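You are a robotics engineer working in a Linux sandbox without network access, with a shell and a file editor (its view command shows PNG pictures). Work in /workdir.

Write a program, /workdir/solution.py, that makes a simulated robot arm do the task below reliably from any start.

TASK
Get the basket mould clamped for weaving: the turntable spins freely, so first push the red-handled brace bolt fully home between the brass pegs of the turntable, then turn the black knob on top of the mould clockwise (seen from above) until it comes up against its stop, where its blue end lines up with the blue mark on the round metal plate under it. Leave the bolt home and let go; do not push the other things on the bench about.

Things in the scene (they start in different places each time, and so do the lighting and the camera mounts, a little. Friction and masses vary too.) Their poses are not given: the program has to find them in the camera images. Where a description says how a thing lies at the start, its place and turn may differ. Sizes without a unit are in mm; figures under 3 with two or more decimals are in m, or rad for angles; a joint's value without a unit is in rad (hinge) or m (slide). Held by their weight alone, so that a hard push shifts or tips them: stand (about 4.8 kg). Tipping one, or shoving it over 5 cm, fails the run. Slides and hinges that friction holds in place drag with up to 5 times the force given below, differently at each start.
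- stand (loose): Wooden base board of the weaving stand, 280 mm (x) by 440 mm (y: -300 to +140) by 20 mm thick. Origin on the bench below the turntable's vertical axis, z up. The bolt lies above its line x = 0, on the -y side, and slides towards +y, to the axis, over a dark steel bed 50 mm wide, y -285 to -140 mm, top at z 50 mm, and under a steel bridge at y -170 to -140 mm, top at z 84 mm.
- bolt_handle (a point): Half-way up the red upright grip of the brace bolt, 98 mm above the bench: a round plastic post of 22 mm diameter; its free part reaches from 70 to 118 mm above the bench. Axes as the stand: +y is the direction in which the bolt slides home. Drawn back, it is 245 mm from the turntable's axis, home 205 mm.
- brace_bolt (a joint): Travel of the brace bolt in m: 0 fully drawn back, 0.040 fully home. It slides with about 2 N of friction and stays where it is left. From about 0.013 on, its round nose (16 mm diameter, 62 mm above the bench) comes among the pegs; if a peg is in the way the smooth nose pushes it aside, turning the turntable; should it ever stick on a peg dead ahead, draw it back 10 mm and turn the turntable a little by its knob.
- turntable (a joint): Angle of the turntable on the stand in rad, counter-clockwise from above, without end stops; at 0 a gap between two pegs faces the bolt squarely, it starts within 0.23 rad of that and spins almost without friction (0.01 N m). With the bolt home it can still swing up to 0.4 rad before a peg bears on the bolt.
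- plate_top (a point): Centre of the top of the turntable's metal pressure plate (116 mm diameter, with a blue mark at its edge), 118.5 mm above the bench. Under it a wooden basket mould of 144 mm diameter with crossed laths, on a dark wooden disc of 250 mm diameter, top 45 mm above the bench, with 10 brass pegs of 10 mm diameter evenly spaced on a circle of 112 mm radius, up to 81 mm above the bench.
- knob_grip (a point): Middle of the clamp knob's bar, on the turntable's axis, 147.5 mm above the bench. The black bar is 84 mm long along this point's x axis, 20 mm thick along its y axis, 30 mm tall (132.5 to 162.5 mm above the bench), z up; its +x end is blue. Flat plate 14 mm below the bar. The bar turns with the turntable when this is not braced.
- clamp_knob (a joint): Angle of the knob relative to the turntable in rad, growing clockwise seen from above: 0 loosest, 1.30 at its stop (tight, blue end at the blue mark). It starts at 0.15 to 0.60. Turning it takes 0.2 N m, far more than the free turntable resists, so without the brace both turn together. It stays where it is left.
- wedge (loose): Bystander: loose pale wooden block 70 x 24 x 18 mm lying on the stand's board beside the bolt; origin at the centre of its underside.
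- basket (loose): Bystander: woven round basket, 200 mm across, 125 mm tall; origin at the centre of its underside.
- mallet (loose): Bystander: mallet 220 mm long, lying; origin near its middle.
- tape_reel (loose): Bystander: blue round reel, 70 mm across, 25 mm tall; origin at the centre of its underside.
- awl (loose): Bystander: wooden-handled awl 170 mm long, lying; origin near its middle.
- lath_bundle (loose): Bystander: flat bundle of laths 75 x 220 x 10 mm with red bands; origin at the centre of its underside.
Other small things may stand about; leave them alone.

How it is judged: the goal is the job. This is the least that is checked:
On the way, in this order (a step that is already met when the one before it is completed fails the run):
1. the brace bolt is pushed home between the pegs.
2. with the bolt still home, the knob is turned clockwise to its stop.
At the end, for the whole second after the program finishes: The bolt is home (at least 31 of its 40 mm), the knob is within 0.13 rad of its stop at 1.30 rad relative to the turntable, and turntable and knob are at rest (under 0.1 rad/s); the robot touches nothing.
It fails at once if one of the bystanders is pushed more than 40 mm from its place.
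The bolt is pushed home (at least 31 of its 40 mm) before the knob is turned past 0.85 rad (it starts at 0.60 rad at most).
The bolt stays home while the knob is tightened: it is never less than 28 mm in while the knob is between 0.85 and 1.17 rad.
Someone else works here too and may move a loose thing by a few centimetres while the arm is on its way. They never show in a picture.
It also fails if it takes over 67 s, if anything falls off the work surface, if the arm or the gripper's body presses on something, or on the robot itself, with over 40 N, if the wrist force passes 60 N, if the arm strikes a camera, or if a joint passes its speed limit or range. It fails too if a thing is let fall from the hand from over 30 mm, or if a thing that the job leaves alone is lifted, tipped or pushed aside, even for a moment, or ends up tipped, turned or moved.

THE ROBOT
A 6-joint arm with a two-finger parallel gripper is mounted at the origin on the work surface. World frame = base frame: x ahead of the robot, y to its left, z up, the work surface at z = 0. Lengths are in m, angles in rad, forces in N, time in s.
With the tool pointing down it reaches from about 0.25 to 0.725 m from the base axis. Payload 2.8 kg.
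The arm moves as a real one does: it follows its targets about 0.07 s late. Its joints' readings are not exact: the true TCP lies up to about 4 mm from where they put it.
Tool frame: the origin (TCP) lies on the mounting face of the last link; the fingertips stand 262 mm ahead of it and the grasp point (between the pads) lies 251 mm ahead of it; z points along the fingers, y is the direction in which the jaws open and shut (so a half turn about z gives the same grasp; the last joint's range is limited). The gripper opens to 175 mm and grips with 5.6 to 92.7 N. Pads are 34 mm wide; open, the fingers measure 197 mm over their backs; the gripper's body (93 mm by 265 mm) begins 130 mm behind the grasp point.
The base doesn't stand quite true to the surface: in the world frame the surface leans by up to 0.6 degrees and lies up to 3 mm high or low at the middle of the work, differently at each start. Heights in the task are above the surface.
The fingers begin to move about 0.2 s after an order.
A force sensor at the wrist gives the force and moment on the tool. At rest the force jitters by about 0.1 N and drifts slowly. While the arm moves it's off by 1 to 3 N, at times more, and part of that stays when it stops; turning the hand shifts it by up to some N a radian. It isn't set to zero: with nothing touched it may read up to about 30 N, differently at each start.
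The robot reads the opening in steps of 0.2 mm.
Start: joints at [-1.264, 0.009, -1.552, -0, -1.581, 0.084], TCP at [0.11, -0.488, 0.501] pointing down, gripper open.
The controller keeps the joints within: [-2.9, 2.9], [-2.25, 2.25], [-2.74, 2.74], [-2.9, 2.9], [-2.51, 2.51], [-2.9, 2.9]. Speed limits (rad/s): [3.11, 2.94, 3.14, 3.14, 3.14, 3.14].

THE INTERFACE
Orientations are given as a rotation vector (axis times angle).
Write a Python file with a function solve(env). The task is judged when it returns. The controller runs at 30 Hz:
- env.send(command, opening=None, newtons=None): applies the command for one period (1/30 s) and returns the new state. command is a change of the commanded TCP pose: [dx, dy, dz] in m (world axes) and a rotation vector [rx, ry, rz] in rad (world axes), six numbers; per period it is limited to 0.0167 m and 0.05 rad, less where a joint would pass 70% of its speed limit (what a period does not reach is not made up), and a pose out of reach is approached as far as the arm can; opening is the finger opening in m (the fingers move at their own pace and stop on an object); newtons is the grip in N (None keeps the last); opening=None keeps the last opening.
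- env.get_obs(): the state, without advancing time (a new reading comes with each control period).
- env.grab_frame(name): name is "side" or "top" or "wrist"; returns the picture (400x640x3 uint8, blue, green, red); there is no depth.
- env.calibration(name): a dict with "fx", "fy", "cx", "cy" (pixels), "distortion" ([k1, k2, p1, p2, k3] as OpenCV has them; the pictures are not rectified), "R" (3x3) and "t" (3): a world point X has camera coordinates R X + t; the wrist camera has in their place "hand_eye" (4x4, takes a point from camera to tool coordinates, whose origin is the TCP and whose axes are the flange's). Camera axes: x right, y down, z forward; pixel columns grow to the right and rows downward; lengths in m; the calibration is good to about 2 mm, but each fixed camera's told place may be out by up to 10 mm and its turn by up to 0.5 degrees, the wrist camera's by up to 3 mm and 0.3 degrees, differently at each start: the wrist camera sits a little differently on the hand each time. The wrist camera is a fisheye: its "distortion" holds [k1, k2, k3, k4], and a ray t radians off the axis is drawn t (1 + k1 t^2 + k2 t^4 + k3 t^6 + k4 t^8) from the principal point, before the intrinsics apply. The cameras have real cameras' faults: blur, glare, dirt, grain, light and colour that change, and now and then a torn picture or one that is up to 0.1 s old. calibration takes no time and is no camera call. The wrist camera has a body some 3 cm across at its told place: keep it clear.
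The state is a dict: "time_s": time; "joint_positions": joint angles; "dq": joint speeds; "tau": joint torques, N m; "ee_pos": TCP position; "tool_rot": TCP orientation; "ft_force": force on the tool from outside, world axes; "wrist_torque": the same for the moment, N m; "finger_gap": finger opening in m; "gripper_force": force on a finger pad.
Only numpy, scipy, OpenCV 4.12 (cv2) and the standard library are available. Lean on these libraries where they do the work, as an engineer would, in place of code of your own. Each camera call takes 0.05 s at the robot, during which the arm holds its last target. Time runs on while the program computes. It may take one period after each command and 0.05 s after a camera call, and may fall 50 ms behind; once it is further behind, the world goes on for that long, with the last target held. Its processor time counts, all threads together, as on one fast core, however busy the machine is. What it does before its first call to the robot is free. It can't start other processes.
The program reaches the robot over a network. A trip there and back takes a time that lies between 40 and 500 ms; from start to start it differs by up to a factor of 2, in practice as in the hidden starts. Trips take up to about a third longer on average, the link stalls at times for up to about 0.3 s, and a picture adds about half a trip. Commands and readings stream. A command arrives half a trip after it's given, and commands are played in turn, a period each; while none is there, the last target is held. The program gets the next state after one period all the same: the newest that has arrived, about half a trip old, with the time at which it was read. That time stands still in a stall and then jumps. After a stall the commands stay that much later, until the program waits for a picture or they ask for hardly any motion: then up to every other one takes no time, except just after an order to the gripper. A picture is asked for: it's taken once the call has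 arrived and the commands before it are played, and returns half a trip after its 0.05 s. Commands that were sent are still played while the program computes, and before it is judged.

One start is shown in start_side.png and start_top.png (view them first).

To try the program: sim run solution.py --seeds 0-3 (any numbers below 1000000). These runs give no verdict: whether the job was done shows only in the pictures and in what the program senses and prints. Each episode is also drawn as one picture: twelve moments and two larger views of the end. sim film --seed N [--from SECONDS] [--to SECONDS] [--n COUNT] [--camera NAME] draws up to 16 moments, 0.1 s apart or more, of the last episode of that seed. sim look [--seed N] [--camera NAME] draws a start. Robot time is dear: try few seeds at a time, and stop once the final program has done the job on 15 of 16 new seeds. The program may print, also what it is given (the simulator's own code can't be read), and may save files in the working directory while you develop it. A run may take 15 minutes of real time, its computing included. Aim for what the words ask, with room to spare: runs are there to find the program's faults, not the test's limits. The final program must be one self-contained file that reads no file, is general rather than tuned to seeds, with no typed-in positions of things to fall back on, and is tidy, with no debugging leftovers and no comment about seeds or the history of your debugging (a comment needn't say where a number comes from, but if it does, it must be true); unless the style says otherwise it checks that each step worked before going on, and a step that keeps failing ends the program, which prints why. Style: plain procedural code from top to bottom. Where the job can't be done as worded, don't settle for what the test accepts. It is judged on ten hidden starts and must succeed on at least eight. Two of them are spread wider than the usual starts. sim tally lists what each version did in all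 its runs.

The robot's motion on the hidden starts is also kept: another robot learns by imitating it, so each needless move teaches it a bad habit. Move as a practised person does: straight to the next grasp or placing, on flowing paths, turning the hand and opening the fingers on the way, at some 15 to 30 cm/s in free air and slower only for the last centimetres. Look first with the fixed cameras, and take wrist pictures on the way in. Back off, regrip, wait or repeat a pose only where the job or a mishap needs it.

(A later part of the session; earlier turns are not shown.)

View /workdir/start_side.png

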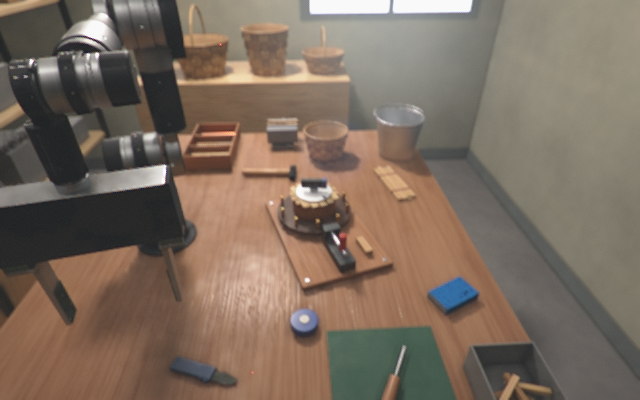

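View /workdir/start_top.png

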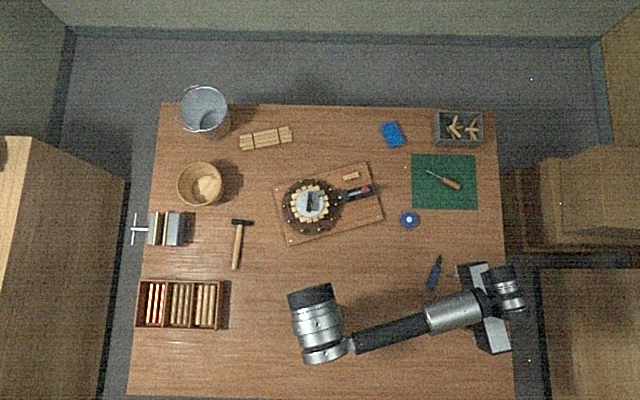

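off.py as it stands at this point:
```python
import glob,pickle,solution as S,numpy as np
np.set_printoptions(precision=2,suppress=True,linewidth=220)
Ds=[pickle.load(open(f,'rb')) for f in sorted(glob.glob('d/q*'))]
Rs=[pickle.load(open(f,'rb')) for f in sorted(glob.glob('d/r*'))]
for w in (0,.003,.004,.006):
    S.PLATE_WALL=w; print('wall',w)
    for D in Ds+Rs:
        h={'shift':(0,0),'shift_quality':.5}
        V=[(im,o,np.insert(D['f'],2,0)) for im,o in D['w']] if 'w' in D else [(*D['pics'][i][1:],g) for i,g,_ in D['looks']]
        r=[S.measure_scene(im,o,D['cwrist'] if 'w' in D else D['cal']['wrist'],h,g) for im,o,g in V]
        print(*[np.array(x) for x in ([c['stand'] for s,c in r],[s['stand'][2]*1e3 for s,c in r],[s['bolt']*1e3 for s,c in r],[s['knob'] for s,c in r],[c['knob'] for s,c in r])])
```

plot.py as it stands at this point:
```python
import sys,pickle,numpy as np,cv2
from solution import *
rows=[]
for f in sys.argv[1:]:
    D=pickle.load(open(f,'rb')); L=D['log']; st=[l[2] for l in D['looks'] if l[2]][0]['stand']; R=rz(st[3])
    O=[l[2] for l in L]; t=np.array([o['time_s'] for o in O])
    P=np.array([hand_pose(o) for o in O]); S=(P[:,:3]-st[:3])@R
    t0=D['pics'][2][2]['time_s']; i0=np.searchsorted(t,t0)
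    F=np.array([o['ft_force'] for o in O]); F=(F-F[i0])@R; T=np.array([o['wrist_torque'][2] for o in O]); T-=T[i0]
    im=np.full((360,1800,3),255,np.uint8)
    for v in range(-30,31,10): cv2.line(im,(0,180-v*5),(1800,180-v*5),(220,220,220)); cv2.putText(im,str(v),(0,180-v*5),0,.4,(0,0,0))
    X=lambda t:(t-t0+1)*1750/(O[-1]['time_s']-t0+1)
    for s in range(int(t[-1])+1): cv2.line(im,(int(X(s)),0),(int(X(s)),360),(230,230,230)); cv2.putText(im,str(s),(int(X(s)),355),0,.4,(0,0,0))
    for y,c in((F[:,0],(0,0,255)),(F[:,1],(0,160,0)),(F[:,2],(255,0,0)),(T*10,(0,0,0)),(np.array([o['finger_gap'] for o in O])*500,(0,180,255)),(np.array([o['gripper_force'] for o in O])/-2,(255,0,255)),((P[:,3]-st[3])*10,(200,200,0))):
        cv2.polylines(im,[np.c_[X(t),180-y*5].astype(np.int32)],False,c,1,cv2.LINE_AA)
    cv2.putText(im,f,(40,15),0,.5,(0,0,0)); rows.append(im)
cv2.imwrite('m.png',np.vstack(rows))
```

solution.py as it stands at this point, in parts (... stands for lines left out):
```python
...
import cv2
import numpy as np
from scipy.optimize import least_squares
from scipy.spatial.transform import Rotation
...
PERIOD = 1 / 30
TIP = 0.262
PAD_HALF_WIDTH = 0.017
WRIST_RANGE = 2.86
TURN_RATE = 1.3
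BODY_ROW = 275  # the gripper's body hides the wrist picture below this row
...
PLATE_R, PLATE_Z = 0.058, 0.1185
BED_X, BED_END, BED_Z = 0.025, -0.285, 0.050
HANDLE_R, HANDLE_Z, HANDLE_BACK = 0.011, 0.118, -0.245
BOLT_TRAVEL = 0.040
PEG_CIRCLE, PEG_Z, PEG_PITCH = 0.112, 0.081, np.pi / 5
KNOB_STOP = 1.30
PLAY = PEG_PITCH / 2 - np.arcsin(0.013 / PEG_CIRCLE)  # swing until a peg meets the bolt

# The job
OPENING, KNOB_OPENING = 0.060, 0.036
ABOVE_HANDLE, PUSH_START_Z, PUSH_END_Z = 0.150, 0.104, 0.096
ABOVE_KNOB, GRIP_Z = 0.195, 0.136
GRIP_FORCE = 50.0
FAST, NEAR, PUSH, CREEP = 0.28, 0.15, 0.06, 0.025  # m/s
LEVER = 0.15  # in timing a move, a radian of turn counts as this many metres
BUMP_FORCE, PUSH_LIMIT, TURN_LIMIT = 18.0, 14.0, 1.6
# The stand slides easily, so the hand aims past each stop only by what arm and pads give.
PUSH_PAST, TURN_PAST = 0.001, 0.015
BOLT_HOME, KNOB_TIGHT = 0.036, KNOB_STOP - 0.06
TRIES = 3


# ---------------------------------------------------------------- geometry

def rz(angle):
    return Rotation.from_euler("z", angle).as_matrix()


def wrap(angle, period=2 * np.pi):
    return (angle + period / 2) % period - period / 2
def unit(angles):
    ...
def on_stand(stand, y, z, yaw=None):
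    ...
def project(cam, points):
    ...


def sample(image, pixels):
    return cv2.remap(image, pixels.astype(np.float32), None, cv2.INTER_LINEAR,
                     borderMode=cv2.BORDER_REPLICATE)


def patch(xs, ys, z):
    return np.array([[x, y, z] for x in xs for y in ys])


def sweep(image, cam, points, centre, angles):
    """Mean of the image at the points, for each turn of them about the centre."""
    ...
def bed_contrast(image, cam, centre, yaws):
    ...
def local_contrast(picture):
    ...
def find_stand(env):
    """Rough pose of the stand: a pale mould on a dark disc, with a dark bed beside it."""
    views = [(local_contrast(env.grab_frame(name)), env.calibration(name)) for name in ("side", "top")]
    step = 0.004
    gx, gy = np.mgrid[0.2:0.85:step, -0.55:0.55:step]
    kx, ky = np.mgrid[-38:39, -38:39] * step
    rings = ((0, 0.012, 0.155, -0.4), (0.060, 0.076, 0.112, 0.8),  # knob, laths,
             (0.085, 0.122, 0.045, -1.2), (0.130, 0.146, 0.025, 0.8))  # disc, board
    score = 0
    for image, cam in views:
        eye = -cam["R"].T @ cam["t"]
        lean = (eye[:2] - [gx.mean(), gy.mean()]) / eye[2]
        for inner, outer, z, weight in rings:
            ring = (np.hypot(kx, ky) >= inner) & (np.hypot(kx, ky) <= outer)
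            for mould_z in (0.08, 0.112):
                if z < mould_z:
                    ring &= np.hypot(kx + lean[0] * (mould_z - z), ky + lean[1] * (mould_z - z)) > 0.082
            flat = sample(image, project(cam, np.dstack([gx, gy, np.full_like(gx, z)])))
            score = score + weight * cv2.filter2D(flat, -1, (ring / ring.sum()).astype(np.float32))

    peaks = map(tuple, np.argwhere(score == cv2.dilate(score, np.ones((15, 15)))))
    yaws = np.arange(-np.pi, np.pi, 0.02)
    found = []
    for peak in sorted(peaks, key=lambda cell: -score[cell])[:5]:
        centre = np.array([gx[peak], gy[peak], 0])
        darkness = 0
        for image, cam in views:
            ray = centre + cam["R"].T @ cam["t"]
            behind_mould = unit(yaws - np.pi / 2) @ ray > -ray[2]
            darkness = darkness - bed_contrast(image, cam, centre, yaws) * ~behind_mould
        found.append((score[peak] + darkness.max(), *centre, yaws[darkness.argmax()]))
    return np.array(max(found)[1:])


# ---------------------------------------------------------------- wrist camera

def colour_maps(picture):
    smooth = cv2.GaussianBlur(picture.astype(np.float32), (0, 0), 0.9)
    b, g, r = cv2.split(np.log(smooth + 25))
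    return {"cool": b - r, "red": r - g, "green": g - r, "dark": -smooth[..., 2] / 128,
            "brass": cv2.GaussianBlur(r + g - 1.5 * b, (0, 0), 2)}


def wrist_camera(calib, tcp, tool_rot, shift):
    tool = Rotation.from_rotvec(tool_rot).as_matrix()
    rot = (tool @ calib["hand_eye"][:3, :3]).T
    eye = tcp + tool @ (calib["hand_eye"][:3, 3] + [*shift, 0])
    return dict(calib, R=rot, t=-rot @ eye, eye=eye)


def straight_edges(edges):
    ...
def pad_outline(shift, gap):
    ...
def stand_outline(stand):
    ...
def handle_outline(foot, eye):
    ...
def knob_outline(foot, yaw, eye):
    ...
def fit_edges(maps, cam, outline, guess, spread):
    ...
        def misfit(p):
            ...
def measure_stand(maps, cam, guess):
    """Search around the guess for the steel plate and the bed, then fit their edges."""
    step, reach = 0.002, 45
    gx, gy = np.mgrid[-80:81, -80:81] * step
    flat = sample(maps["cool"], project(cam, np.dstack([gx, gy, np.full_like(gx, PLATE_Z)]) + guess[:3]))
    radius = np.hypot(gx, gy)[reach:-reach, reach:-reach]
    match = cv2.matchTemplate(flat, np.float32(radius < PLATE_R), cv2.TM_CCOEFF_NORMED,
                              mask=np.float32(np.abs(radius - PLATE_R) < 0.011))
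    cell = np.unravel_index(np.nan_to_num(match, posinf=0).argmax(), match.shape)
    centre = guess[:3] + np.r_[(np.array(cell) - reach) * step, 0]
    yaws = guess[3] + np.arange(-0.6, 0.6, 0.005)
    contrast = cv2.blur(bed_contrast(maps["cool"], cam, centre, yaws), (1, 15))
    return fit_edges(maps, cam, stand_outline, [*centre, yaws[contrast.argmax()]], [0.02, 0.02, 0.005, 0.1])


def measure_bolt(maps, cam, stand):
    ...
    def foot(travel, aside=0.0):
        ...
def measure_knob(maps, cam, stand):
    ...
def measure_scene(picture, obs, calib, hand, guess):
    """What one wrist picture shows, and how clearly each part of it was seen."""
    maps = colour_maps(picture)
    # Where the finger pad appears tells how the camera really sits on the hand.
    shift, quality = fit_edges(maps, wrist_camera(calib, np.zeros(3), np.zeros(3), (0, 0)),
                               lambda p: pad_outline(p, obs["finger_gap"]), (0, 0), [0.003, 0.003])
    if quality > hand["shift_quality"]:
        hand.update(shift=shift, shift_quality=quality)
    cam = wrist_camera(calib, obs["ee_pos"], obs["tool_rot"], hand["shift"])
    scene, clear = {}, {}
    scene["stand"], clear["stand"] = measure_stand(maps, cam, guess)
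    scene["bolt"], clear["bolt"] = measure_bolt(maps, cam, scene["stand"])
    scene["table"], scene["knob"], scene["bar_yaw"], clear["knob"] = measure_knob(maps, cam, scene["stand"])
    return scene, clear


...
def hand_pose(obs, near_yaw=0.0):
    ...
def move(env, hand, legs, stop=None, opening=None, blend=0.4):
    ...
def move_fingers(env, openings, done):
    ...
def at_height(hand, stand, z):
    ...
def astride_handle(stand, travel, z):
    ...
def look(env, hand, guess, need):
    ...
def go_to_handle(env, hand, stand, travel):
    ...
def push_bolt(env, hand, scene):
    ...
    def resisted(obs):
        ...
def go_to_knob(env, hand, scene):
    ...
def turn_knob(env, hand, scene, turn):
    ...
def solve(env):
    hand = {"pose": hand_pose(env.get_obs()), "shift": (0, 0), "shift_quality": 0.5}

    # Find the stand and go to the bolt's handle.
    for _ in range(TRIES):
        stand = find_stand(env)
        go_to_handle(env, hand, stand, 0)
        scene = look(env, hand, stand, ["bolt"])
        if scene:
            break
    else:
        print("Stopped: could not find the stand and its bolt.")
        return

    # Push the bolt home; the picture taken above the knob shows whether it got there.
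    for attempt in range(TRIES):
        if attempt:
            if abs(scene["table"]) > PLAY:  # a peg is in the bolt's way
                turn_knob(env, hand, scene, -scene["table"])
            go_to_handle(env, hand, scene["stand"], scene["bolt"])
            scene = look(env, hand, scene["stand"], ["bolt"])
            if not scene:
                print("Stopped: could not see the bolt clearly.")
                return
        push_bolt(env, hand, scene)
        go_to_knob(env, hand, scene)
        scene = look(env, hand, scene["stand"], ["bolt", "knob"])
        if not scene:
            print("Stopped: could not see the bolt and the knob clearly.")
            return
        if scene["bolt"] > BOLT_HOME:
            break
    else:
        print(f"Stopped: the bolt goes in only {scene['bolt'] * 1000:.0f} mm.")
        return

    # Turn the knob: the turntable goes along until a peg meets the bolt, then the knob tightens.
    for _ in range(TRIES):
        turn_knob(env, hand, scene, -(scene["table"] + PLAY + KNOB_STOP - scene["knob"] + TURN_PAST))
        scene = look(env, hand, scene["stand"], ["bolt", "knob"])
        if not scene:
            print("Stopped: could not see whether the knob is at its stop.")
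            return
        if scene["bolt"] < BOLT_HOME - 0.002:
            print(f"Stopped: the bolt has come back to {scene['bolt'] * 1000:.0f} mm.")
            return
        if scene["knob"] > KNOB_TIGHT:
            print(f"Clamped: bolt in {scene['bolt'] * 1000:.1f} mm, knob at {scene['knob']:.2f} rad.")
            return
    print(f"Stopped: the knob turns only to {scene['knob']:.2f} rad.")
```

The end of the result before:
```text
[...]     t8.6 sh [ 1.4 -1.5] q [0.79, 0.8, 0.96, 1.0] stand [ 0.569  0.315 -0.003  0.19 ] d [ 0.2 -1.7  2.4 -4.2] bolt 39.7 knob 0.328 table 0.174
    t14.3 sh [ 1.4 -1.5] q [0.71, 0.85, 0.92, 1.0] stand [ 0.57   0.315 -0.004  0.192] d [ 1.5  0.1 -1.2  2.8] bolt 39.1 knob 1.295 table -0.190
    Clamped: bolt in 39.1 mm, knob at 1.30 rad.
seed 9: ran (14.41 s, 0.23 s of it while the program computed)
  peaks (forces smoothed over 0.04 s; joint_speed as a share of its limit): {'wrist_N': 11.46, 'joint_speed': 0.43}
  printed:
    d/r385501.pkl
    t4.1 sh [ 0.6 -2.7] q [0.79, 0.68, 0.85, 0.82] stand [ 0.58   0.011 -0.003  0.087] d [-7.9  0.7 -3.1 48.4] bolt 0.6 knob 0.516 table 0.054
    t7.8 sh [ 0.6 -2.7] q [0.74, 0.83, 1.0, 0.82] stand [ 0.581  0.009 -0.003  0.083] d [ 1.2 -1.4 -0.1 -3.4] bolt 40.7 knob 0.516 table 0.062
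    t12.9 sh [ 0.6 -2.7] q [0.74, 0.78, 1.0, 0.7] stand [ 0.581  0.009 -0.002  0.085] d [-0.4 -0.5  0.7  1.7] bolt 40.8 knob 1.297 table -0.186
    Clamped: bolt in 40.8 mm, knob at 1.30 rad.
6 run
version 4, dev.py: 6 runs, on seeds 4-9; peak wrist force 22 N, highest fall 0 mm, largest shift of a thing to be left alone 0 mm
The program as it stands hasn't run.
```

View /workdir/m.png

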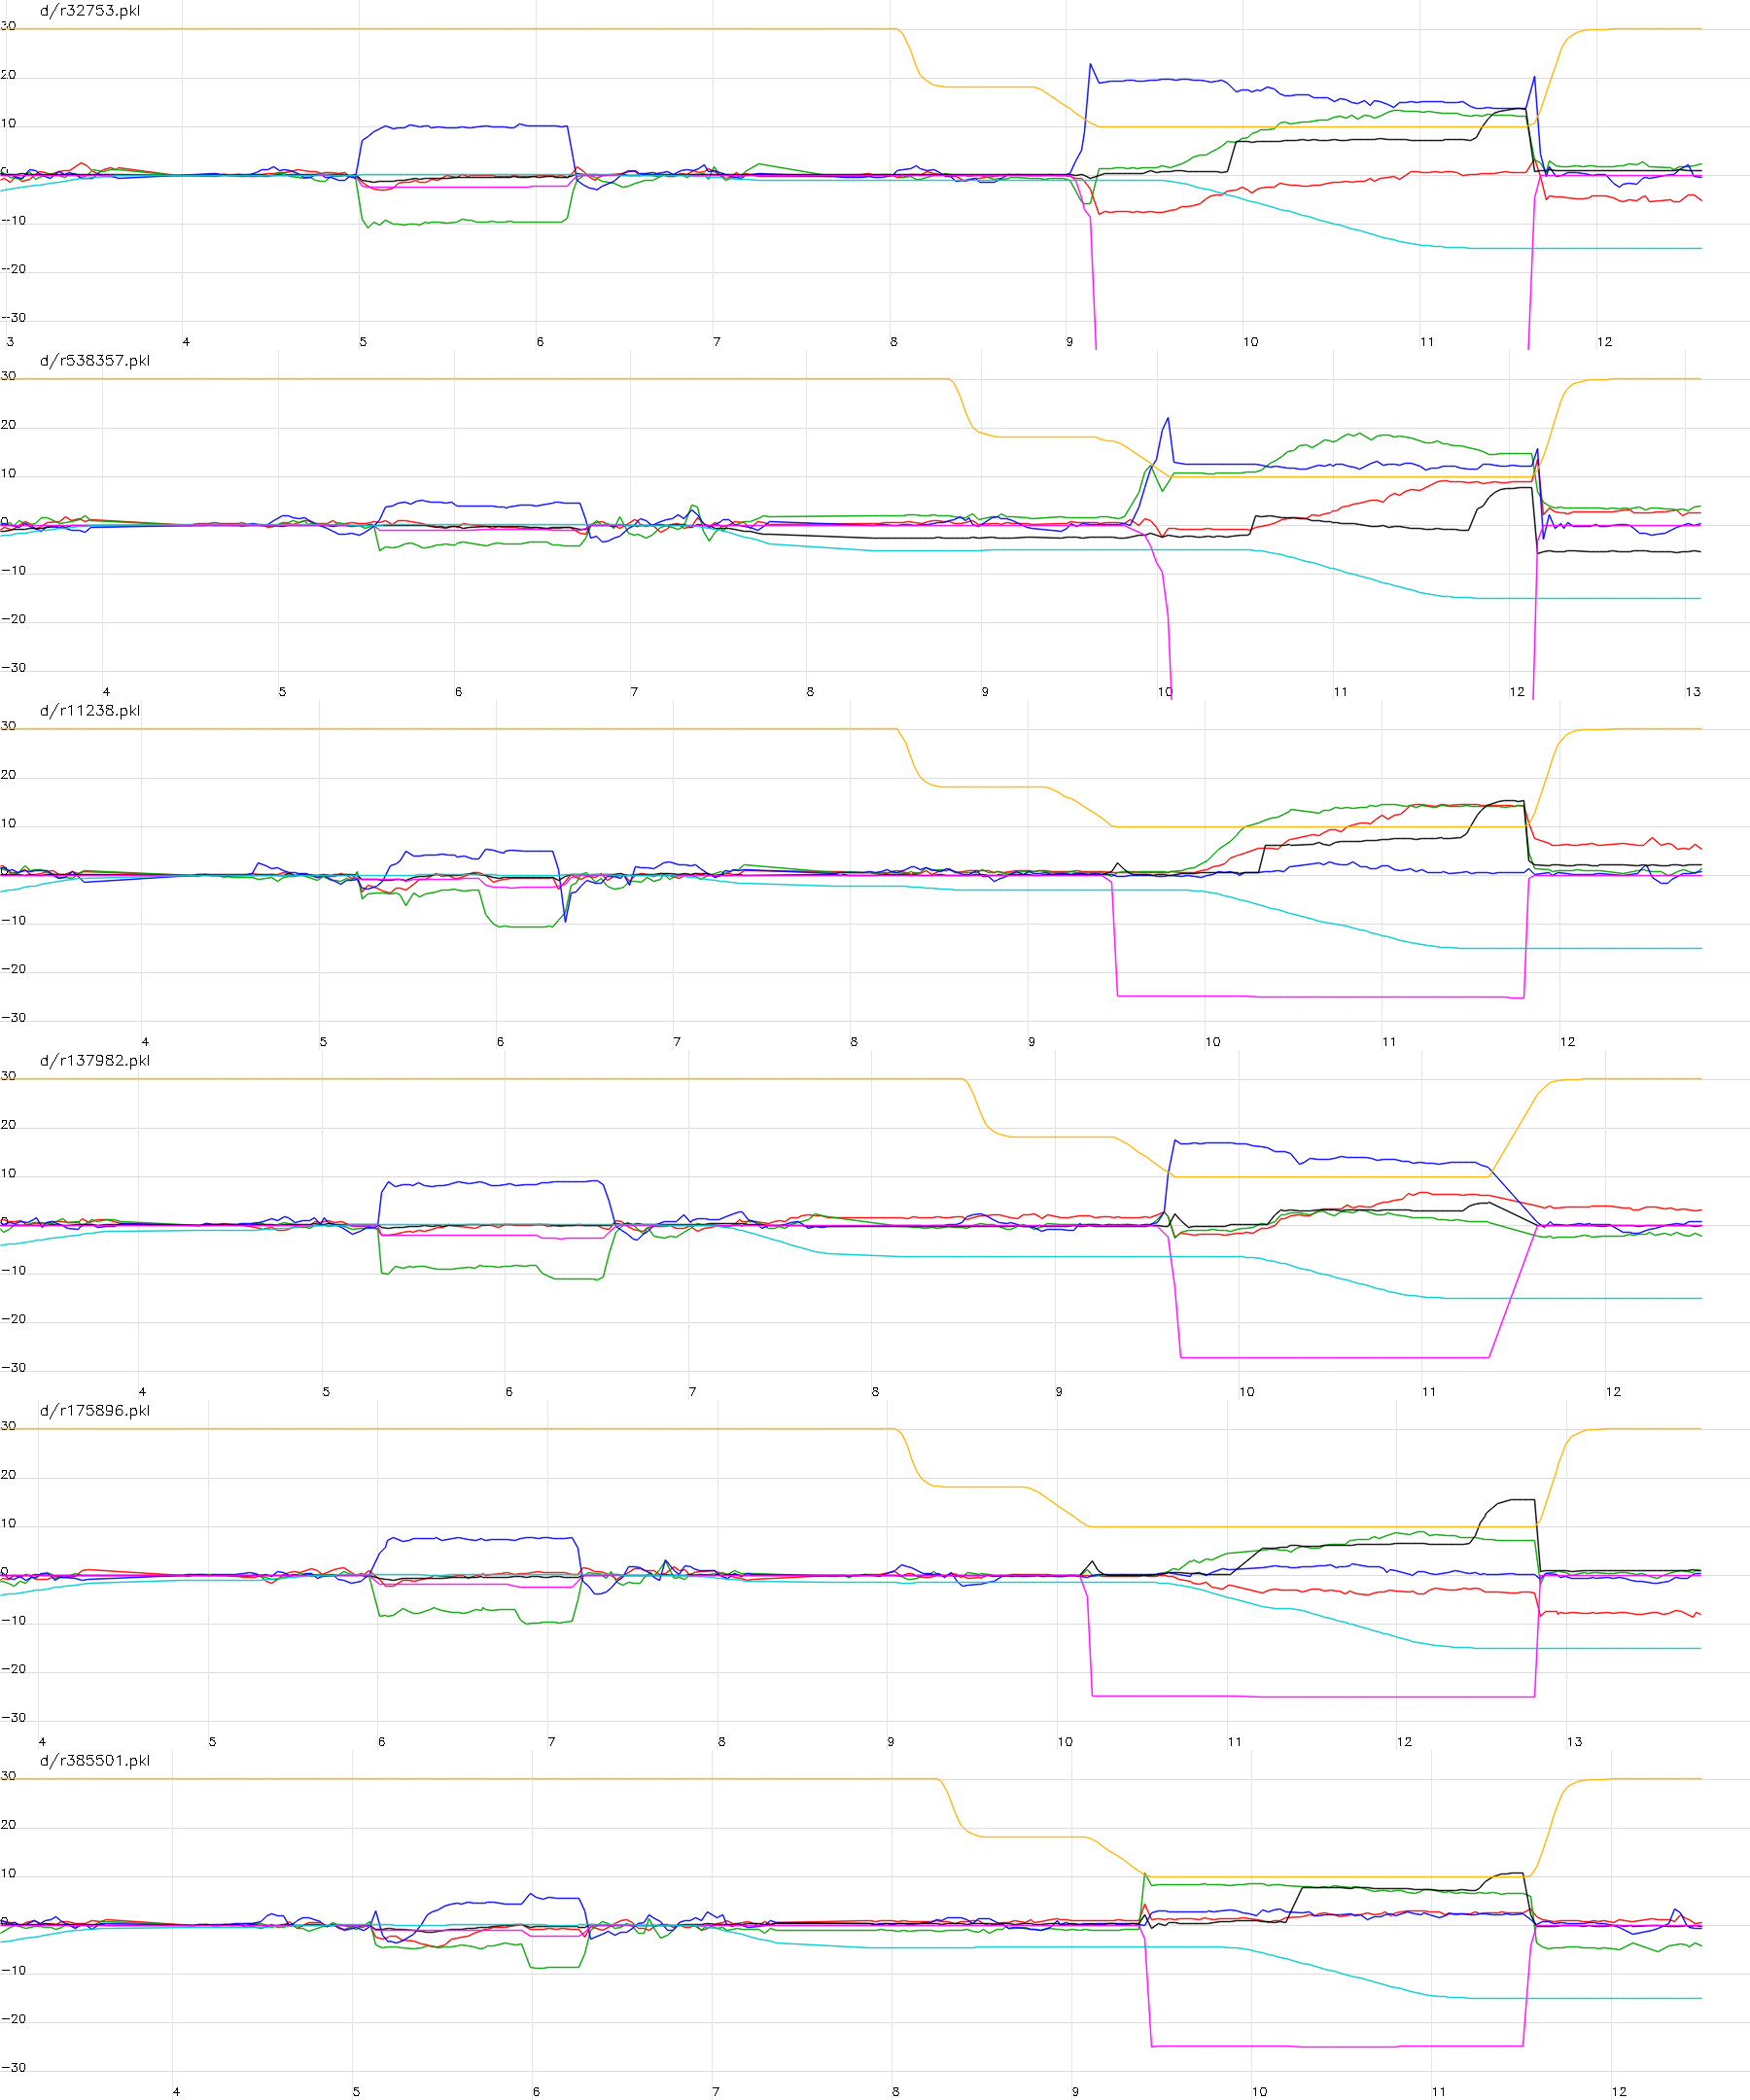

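```bash
cd /workdir; sed -i 's/ABOVE_KNOB, GRIP_Z = 0.195, 0.136/ABOVE_KNOB, GRIP_Z = 0.195, 0.143  # the fingertips stay clear of the hub under the bar/; s/0.150, 0.104, 0.096/0.150, 0.106, 0.098/' solution.py
cat > off.py <<'E'
import glob,pickle,solution as S,numpy as np,cv2
np.set_printoptions(precision=2,suppress=True,linewidth=220)
Rs=[pickle.load(open(f,'rb')) for f in sorted(glob.glob('d/r*'))]
class E:
    def __init__(s,D): s.D=D
    def grab_frame(s,n): return [p[1] for p in s.D['pics'] if p[0]==n][0]
    def calibration(s,n): return s.D['cal'][n]
rng=np.random.default_rng(0)
for D in Rs:
    i,g,sc=D['looks'][0]; T=sc['stand']; e=E(D); c=S.find_stand(e)
    yaws=T[3]+np.arange(-.5,.5,.02); out=[]
    for n in('top','side'):
        for m in(-S.local_contrast(e.grab_frame(n)),S.colour_maps(e.grab_frame(n))['cool']):
            out.append(yaws[S.bed_contrast(m,e.calibration(n),c[:3],yaws).argmax()]-T[3])
    res=[]
    for k in range(6):
        s,q=S.measure_scene(*D['pics'][i][1:],D['cal']['wrist'],{'shift':(0,0),'shift_quality':.5},T*[1,1,0,1]+rng.uniform(-1,1,4)*[.07,.07,0,.4]); res.append(np.abs(s['stand']-T).max()*1e3)
    bad=[S.measure_scene(*D['pics'][i][1:],D['cal']['wrist'],{'shift':(0,0),'shift_quality':.5},T+d)[1] for d in([.2,0,0,0],[0,-.3,0,0],[0,0,0,1.2])]
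    print((c-T)*1e3,np.array(out),np.array(res),np.array([min(b['stand'],b['bolt']) for b in bad]))
E
python3 off.py
```

```text
[ 7.26 -0.02 -0.58 -4.12] [-0.02 -0.04  0.02  0.02] [0.03 0.1  0.06 0.58 0.28 0.09] [0.28 0.23 0.31]
[   1.19    0.51    0.83 -105.63] [-0.1   0.04 -0.08 -0.02] [0.31 0.15 0.03 0.16 0.31 0.18] [0.17 0.   0.27]
[  -0.46  -10.79    4.93 -115.5 ] [-0.12  0.02 -0.1  -0.02] [0.32 0.28 0.15 0.09 0.07 0.18] [0.25 0.   0.23]
[   6.88   -9.55    3.42 -115.53] [-0.12  0.   -0.08  0.04] [0.06 0.17 0.41 0.08 0.2  0.05] [0.12 0.   0.19]
[ 4.32 -1.16  0.44 44.17] [ 0.02  0.02  0.08 -0.02] [0.17 0.18 0.23 0.27 0.2  0.43] [0.21 0.31 0.27]
[-0.03  1.63  3.63 -6.42] [-0.02 -0.02  0.    0.  ] [0.22 0.12 0.32 0.12 0.07 0.03] [0.23 0.04 0.12]
[  7.89  -0.71   3.08 -48.36] [ 0.02  0.04 -0.06 -0.06] [0.34 0.27 0.32 0.23 0.28 0.37] [0.08 0.15 0.19]
[-0.77 13.8   3.05 -0.16] [-0.02 -0.04 -0.12 -0.02] [0.1  0.04 0.14 0.06 0.19 0.24] [0.17 0.   0.04]
[ 14.81  -2.36   3.62 -54.16] [ 0.   -0.02 -0.08  0.  ] [0.05 0.18 0.04 0.11 0.04 0.09] [0.2  0.15 0.15]
[-0.79 -3.09  5.6   1.93] [ 0.    0.    0.02 -0.02] [0.14 0.09 0.23 0.22 0.13 0.1 ] [0.08 0.23 0.04]
```

```bash
cd /workdir; python3 - <<'E'
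s=open('solution.py').read()
def rep(a,b):
    global s
    assert s.count(a)==1,a
    s=s.replace(a,b)
rep('''    views = [(local_contrast(env.grab_frame(name)), env.calibration(name)) for name in ("side", "top")]
''','''    pictures = [(env.grab_frame(name), env.calibration(name)) for name in ("side", "top")]
    views = [(local_contrast(picture), cam) for picture, cam in pictures]
''')
rep('''    return np.array(max(found)[1:])
''','''    _, *centre, yaw = max(found)

    # The bed's shadow is dark too, so colour settles the yaw.
    yaws = yaw + np.arange(-0.2, 0.2, 0.01)
    coolness = sum(bed_contrast(colour_maps(picture)["cool"], cam, centre, yaws) for picture, cam in pictures)
    return np.r_[centre, yaws[coolness.argmax()]]
''')
a=s.index("def colour_maps"); b=s.index("def wrist_camera"); f=s[a:b]; s=s[:a]+s[b:]
rep("def patch(",f+"def patch(")
rep("- geometry\n","- geometry and pictures\n")
open('solution.py','w').write(s)
E
python3 off.py | cut -d']' -f1
# fault 1: last joint short of range -> other-way grip; first push and first turn fall short
cat solution.py tail.py > f1.py; cat >> f1.py <<'E'
WRIST_RANGE=1.0
_pb,_tk=push_bolt,turn_knob; _n=[0,0]
def push_bolt(env,hand,scene):
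    global BOLT_TRAVEL
    _n[0]+=1; BOLT_TRAVEL=0.025 if _n[0]==1 else 0.04
    _pb(env,hand,scene); BOLT_TRAVEL=0.04
def turn_knob(env,hand,scene,turn):
    global WRIST_RANGE
    _n[1]+=1; _tk(env,hand,scene,turn+0.25*(_n[1]==1)); WRIST_RANGE=2.86
E
sim run f1.py --seeds 10
# fault 2: a peg set dead ahead of the bolt before the push
cat solution.py tail.py > f2.py; cat >> f2.py <<'E'
_pb=push_bolt; _n=[0]
def push_bolt(env,hand,scene):
    _n[0]+=1
    if _n[0]==1:
        go_to_knob(env,hand,scene); s=look(env,hand,scene['stand'],[])
        turn_knob(env,hand,s,-PEG_PITCH/2-s['table']+0.006)
        go_to_handle(env,hand,s['stand'],0); scene.update(look(env,hand,s['stand'],[]))
    _pb(env,hand,scene)
E
sim run f2.py --seeds 11; sim tally | tail -3; python3 plot.py d/r21167.pkl d/r70217.pkl
```

View /workdir/m.png

```text
[ 7.26 -0.02 -0.58  5.88
[ 1.19  0.51  0.83 -5.63
[ -0.46 -10.79   4.93  -5.5 
[ 6.88 -9.55  3.42 24.47
[ 4.32 -1.16  0.44 -5.83
[-0.03  1.63  3.63  3.58
[  7.89  -0.71   3.08 -48.36
[ -0.77  13.8    3.05 -30.16
[14.81 -2.36  3.62 -4.16
[-0.79 -3.09  5.6  -8.07
seed 10: ran (28.47 s, 0.37 s of it while the program computed)
  peaks (forces smoothed over 0.04 s; joint_speed as a share of its limit): {'wrist_N': 15.25, 'joint_speed': 0.42}
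  printed:
    d/r21167.pkl
    t3.8 sh [1.5 1.4] q [0.91, 0.65, 0.73, 0.75] stand [ 0.525  0.026 -0.004  0.034] d [ 0.8 -3.6 -4.4 -4.6] bolt 0.6 knob 0.320 table 0.130
    t7.3 sh [1.5 1.4] q [0.65, 0.76, 0.92, 0.95] stand [ 0.525  0.025 -0.004  0.032] d [ 0.3 -1.8  0.3 -2. ] bolt 25.8 knob 0.308 table 0.138
    t9.2 sh [1.5 1.4] q [0.79, 0.65, 0.73, 0.7] stand [ 0.525  0.026 -0.004  0.035] d [ 0.   1.8 -0.2  2.7] bolt 24.6 knob 0.314 table 0.126
    t12.7 sh [1.5 1.4] q [0.65, 0.77, 0.96, 0.93] stand [ 0.525  0.025 -0.006  0.031] d [ 0.2 -1.5 -1.3 -3.4] bolt 39.6 knob 0.301 table 0.134
    t21.9 sh [1.5 1.4] q [0.71, 0.8, 0.92, 0.5] stand [ 0.525  0.023 -0.005  0.031] d [ 0.1 -2.   0.5  0.1] bolt 39.5 knob 1.069 table -0.182
    t27.0 sh [1.5 1.4] q [0.71, 0.8, 1.0, 0.93] stand [ 0.526  0.024 -0.005  0.036] d [0.9 1.4 0.6 4.4] bolt 40.2 knob 1.295 table -0.194
    Clamped: bolt in 40.2 mm, knob at 1.30 rad.
seed 10 drawn, picture: /workdir/pics/film_17_10.png
1 run
seed 11: ran (33.68 s, 0.46 s of it while the program computed)
  peaks (forces smoothed over 0.04 s; joint_speed as a share of its limit): {'wrist_N': 23.17, 'joint_speed': 0.53}
  printed:
    d/r70217.pkl
    t4.3 sh [ 3.5 -2.8] q [0.68, 0.86, 0.73, 0.72] stand [ 0.452  0.187 -0.008  0.132] d [  7.6   1.3  -8.  -36.8] bolt 0.9 knob 0.559 table -0.162
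    t6.5 sh [ 3.5 -2.8] q [0.65, 0.76, 0.85, 1.0] stand [ 0.452  0.186 -0.006  0.129] d [ 0.4 -1.3  2.2 -2.3] bolt 1.1 knob 0.562 table -0.162
    t12.1 sh [ 3.7 -3.1] q [0.71, 0.82, 0.65, 0.6] stand [ 0.451  0.188 -0.009  0.133] d [-0.7  1.5 -2.8  3.5] bolt 0.8 knob 0.554 table -0.310
    t17.8 sh [ 3.  -3.2] q [0.74, 0.74, 0.85, 1.0] stand [ 0.451  0.193 -0.007  0.131] d [ 0.   5.3  1.2 -1.5] bolt 0.5 knob 0.565 table -0.314
    t23.6 sh [ 3.  -3.2] q [0.74, 0.78, 0.69, 0.82] stand [ 0.45   0.194 -0.008  0.137] d [-1.3  0.8 -1.   6.1] bolt 0.4 knob 0.564 table -0.002
    t27.4 sh [ 6.2 -3.2] q [0.82, 0.73, 0.77, 1.0] stand [ 0.454  0.192 -0.006  0.135] d [ 4.2 -2.   2.1 -2.9] bolt 39.8 knob 0.567 table -0.002
    t32.3 sh [ 6.2 -3.2] q [0.59, 0.8, 1.0, 1.0] stand [ 0.453  0.19  -0.007  0.135] d [-1.3 -1.6 -0.8  0.7] bolt 39.4 knob 1.304 table -0.186
    Clamped: bolt in 39.4 mm, knob at 1.30 rad.
seed 11 drawn, picture: /workdir/pics/film_18_11.png
1 run
version 5, f1.py: 1 runs, on seeds 10; peak wrist force 15 N, highest fall 0 mm, largest shift of a thing to be left alone 2 mm
version 6, f2.py: 1 runs, on seeds 11; peak wrist force 23 N, highest fall 0 mm, largest shift of a thing to be left alone 7 mm
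The program as it stands hasn't run.
```

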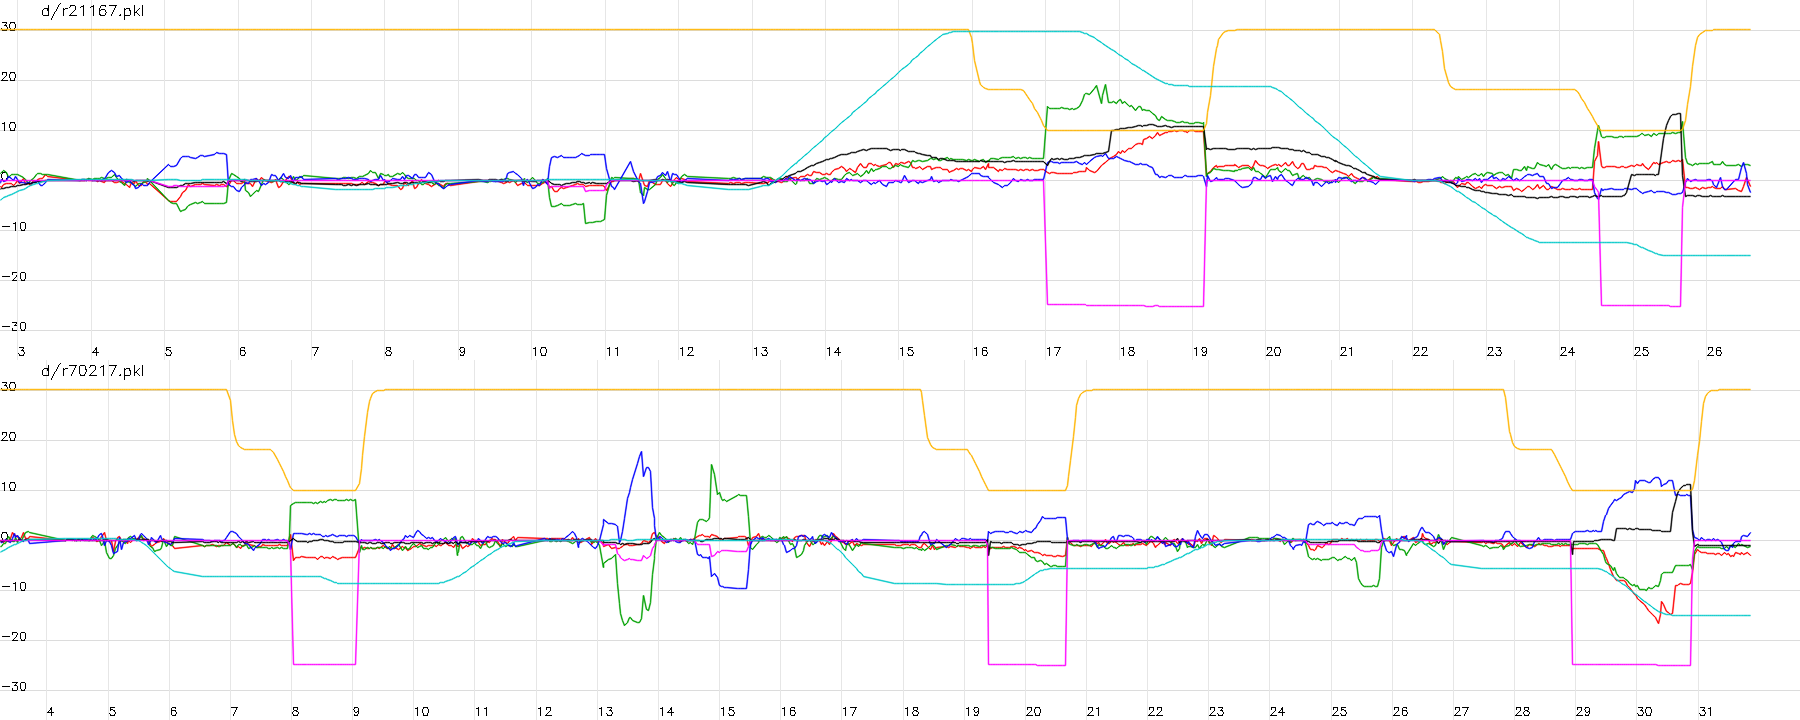

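```bash
cd /workdir; cat > off2.py <<'E'
import glob,pickle,numpy as np,cv2
from solution import *
np.set_printoptions(precision=1,suppress=True,linewidth=220)
ims=[]
for f in sorted(glob.glob('d/r*')):
    D=pickle.load(open(f,'rb')); r=[]
    cam=wrist_camera(D['cal']['wrist'],np.zeros(3),np.zeros(3),(0,0))
    W=[p for p in D['pics'] if p[0]=='wrist']
    for k,(n,im,o) in enumerate(W):
        s,q=fit_edges(colour_maps(im),cam,lambda p:pad_outline(p,o['finger_gap']),(0,0),[.003,.003]); r.append(s*1e3)
        if k in(0,len(W)-2):
            v=cv2.resize(im[205:305,360:420],None,fx=5,fy=5,interpolation=cv2.INTER_CUBIC)
            for u in project(cam,pad_outline(s,o['finger_gap'])[0][1]): cv2.circle(v,tuple(((u-[360,205])*5+2).round().astype(int).tolist()),1,(255,0,255),-1)
            ims.append(v)
    r=np.array(r); print(f,r[:,0],r[:,1])
cv2.imwrite('m.png',np.vstack([np.hstack(ims[:6]),np.hstack(ims[-6:])]))
E
python3 off2.py
```

View /workdir/m.png

```text
d/r11238.pkl [0.7 1.7 1.2] [-2.3 -3.7 -3. ]
d/r137982.pkl [0.1 1.5 0.6] [-0.8 -0.7 -0.9]
d/r175896.pkl [1.4 2.4 1.8] [-1.5 -2.2 -1.7]
d/r183083.pkl [-0.8  0.1  0.2] [-0.6 -1.1 -1.5]
d/r199309.pkl [2.1 3.5 2.9] [-1.2 -2.5 -3. ]
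d/r21167.pkl [1.5 1.7 0.9 1.8 1.4 3.1] [ 1.4  0.9  1.6  0.8  1.  -0.8]
d/r32753.pkl [-0.4 -0.  -0. ] [-1.6 -2.1 -1.4]
d/r385501.pkl [ 0.6  1.2 -0.3] [-2.7 -3.1 -3.2]
d/r465298.pkl [1.3 1.5 1.9] [ 1.   0.6 -0.3]
d/r501153.pkl [2.1 1.6 1.3] [-1.8 -1.8 -2.1]
d/r538357.pkl [-2.4 -0.9  1.4] [-0.9 -2.4 -3.1]
d/r70217.pkl [3.5 6.1 3.7 3.  4.  6.2 3.4] [-2.8 -3.6 -3.1 -3.2 -3.3 -3.2 -3.8]
```

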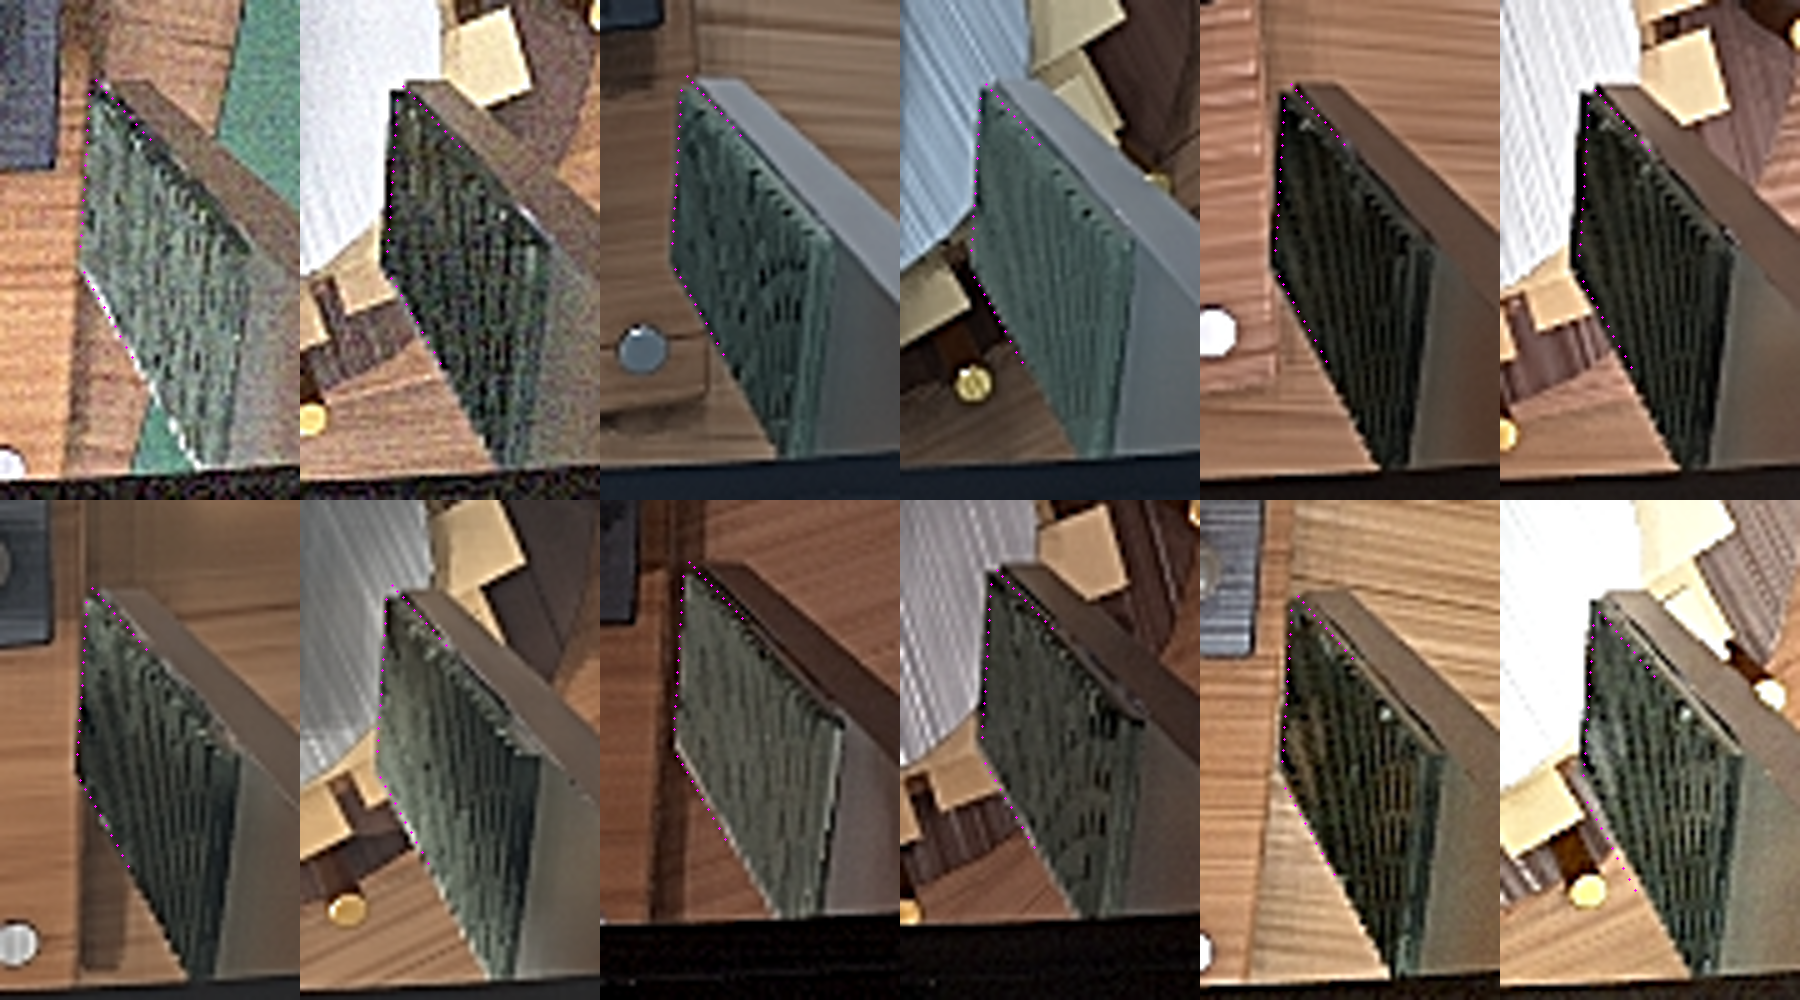

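```bash
cd /workdir; python3 - <<'E'
s=open('solution.py').read()
def rep(a,b):
    global s
    assert s.count(a)==1,a
    s=s.replace(a,b)
rep(s[s.index("    # Where the finger pad appears"):s.index('    cam = wrist_camera(calib, obs["ee_pos"]')],
'''    if not hand["shift_known"]:
        # Where the finger pad appears tells how the camera really sits on the hand.
        shift, quality = fit_edges(maps, wrist_camera(calib, np.zeros(3), np.zeros(3), (0, 0)),
                                   lambda p: pad_outline(p, obs["finger_gap"]), (0, 0), [0.003, 0.003])
        if quality > 0.5:
            hand.update(shift=np.clip(shift, -0.004, 0.004), shift_known=True)
''')
rep('"shift_quality": 0.5','"shift_known": False')
rep("18.0, 14.0, 1.6","18.0, 15.0, 1.8")
rep('''    return fit_edges(maps, cam, stand_outline, [*centre, yaws[contrast.argmax()]], [0.02, 0.02, 0.005, 0.1])''','''    return fit_edges(maps, cam, stand_outline, [*centre, yaws[contrast.argmax()]],
                     [0.02, 0.02, 0.005, 0.1])''')
open('solution.py','w').write(s)
E
sim run solution.py --seeds 100-107 | grep -v drawn; sim tally | tail -2
```

```text
seed 100: ran (15.42 s, 0.15 s of it while the program computed)
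  peaks (forces smoothed over 0.04 s; joint_speed as a share of its limit): {'wrist_N': 13.81, 'joint_speed': 0.42}
  printed:
    Clamped: bolt in 37.3 mm, knob at 1.30 rad.
seed 101: ran (13.42 s, 0.15 s of it while the program computed)
  peaks (forces smoothed over 0.04 s; joint_speed as a share of its limit): {'wrist_N': 12.31, 'joint_speed': 0.52}
  printed:
    Clamped: bolt in 40.0 mm, knob at 1.30 rad.
seed 102: ran (13.62 s, 0.16 s of it while the program computed)
  peaks (forces smoothed over 0.04 s; joint_speed as a share of its limit): {'wrist_N': 12.69, 'joint_speed': 0.38}
  printed:
    Clamped: bolt in 39.6 mm, knob at 1.30 rad.
seed 103: ran (14.48 s, 0.15 s of it while the program computed)
  peaks (forces smoothed over 0.04 s; joint_speed as a share of its limit): {'wrist_N': 11.78, 'joint_speed': 0.32}
  printed:
    Clamped: bolt in 39.9 mm, knob at 1.30 rad.
seed 104: ran (13.82 s, 0.17 s of it while the program computed)
  peaks (forces smoothed over 0.04 s; joint_speed as a share of its limit): {'wrist_N': 14.8, 'joint_speed': 0.47}
  printed:
    Clamped: bolt in 39.4 mm, knob at 1.30 rad.
seed 105: ran (14.11 s, 0.09 s of it while the program computed)
  peaks (forces smoothed over 0.04 s; joint_speed as a share of its limit): {'wrist_N': 13.62, 'joint_speed': 0.35}
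  printed:
    Clamped: bolt in 37.0 mm, knob at 1.30 rad.
seed 106: ran (15.25 s, 0.13 s of it while the program computed)
  peaks (forces smoothed over 0.04 s; joint_speed as a share of its limit): {'wrist_N': 11.22, 'joint_speed': 0.32}
  printed:
    Clamped: bolt in 39.0 mm, knob at 1.30 rad.
seed 107: ran (14.95 s, 0.09 s of it while the program computed)
  peaks (forces smoothed over 0.04 s; joint_speed as a share of its limit): {'wrist_N': 17.75, 'joint_speed': 0.31}
  printed:
    Clamped: bolt in 39.4 mm, knob at 1.30 rad.
8 run
version 6, f2.py: 1 runs, on seeds 11; peak wrist force 23 N, highest fall 0 mm, largest shift of a thing to be left alone 7 mm
version 7, solution.py as it stands: 8 runs, on seeds 100-107; peak wrist force 18 N, highest fall 0 mm, largest shift of a thing to be left alone 2 mm
```

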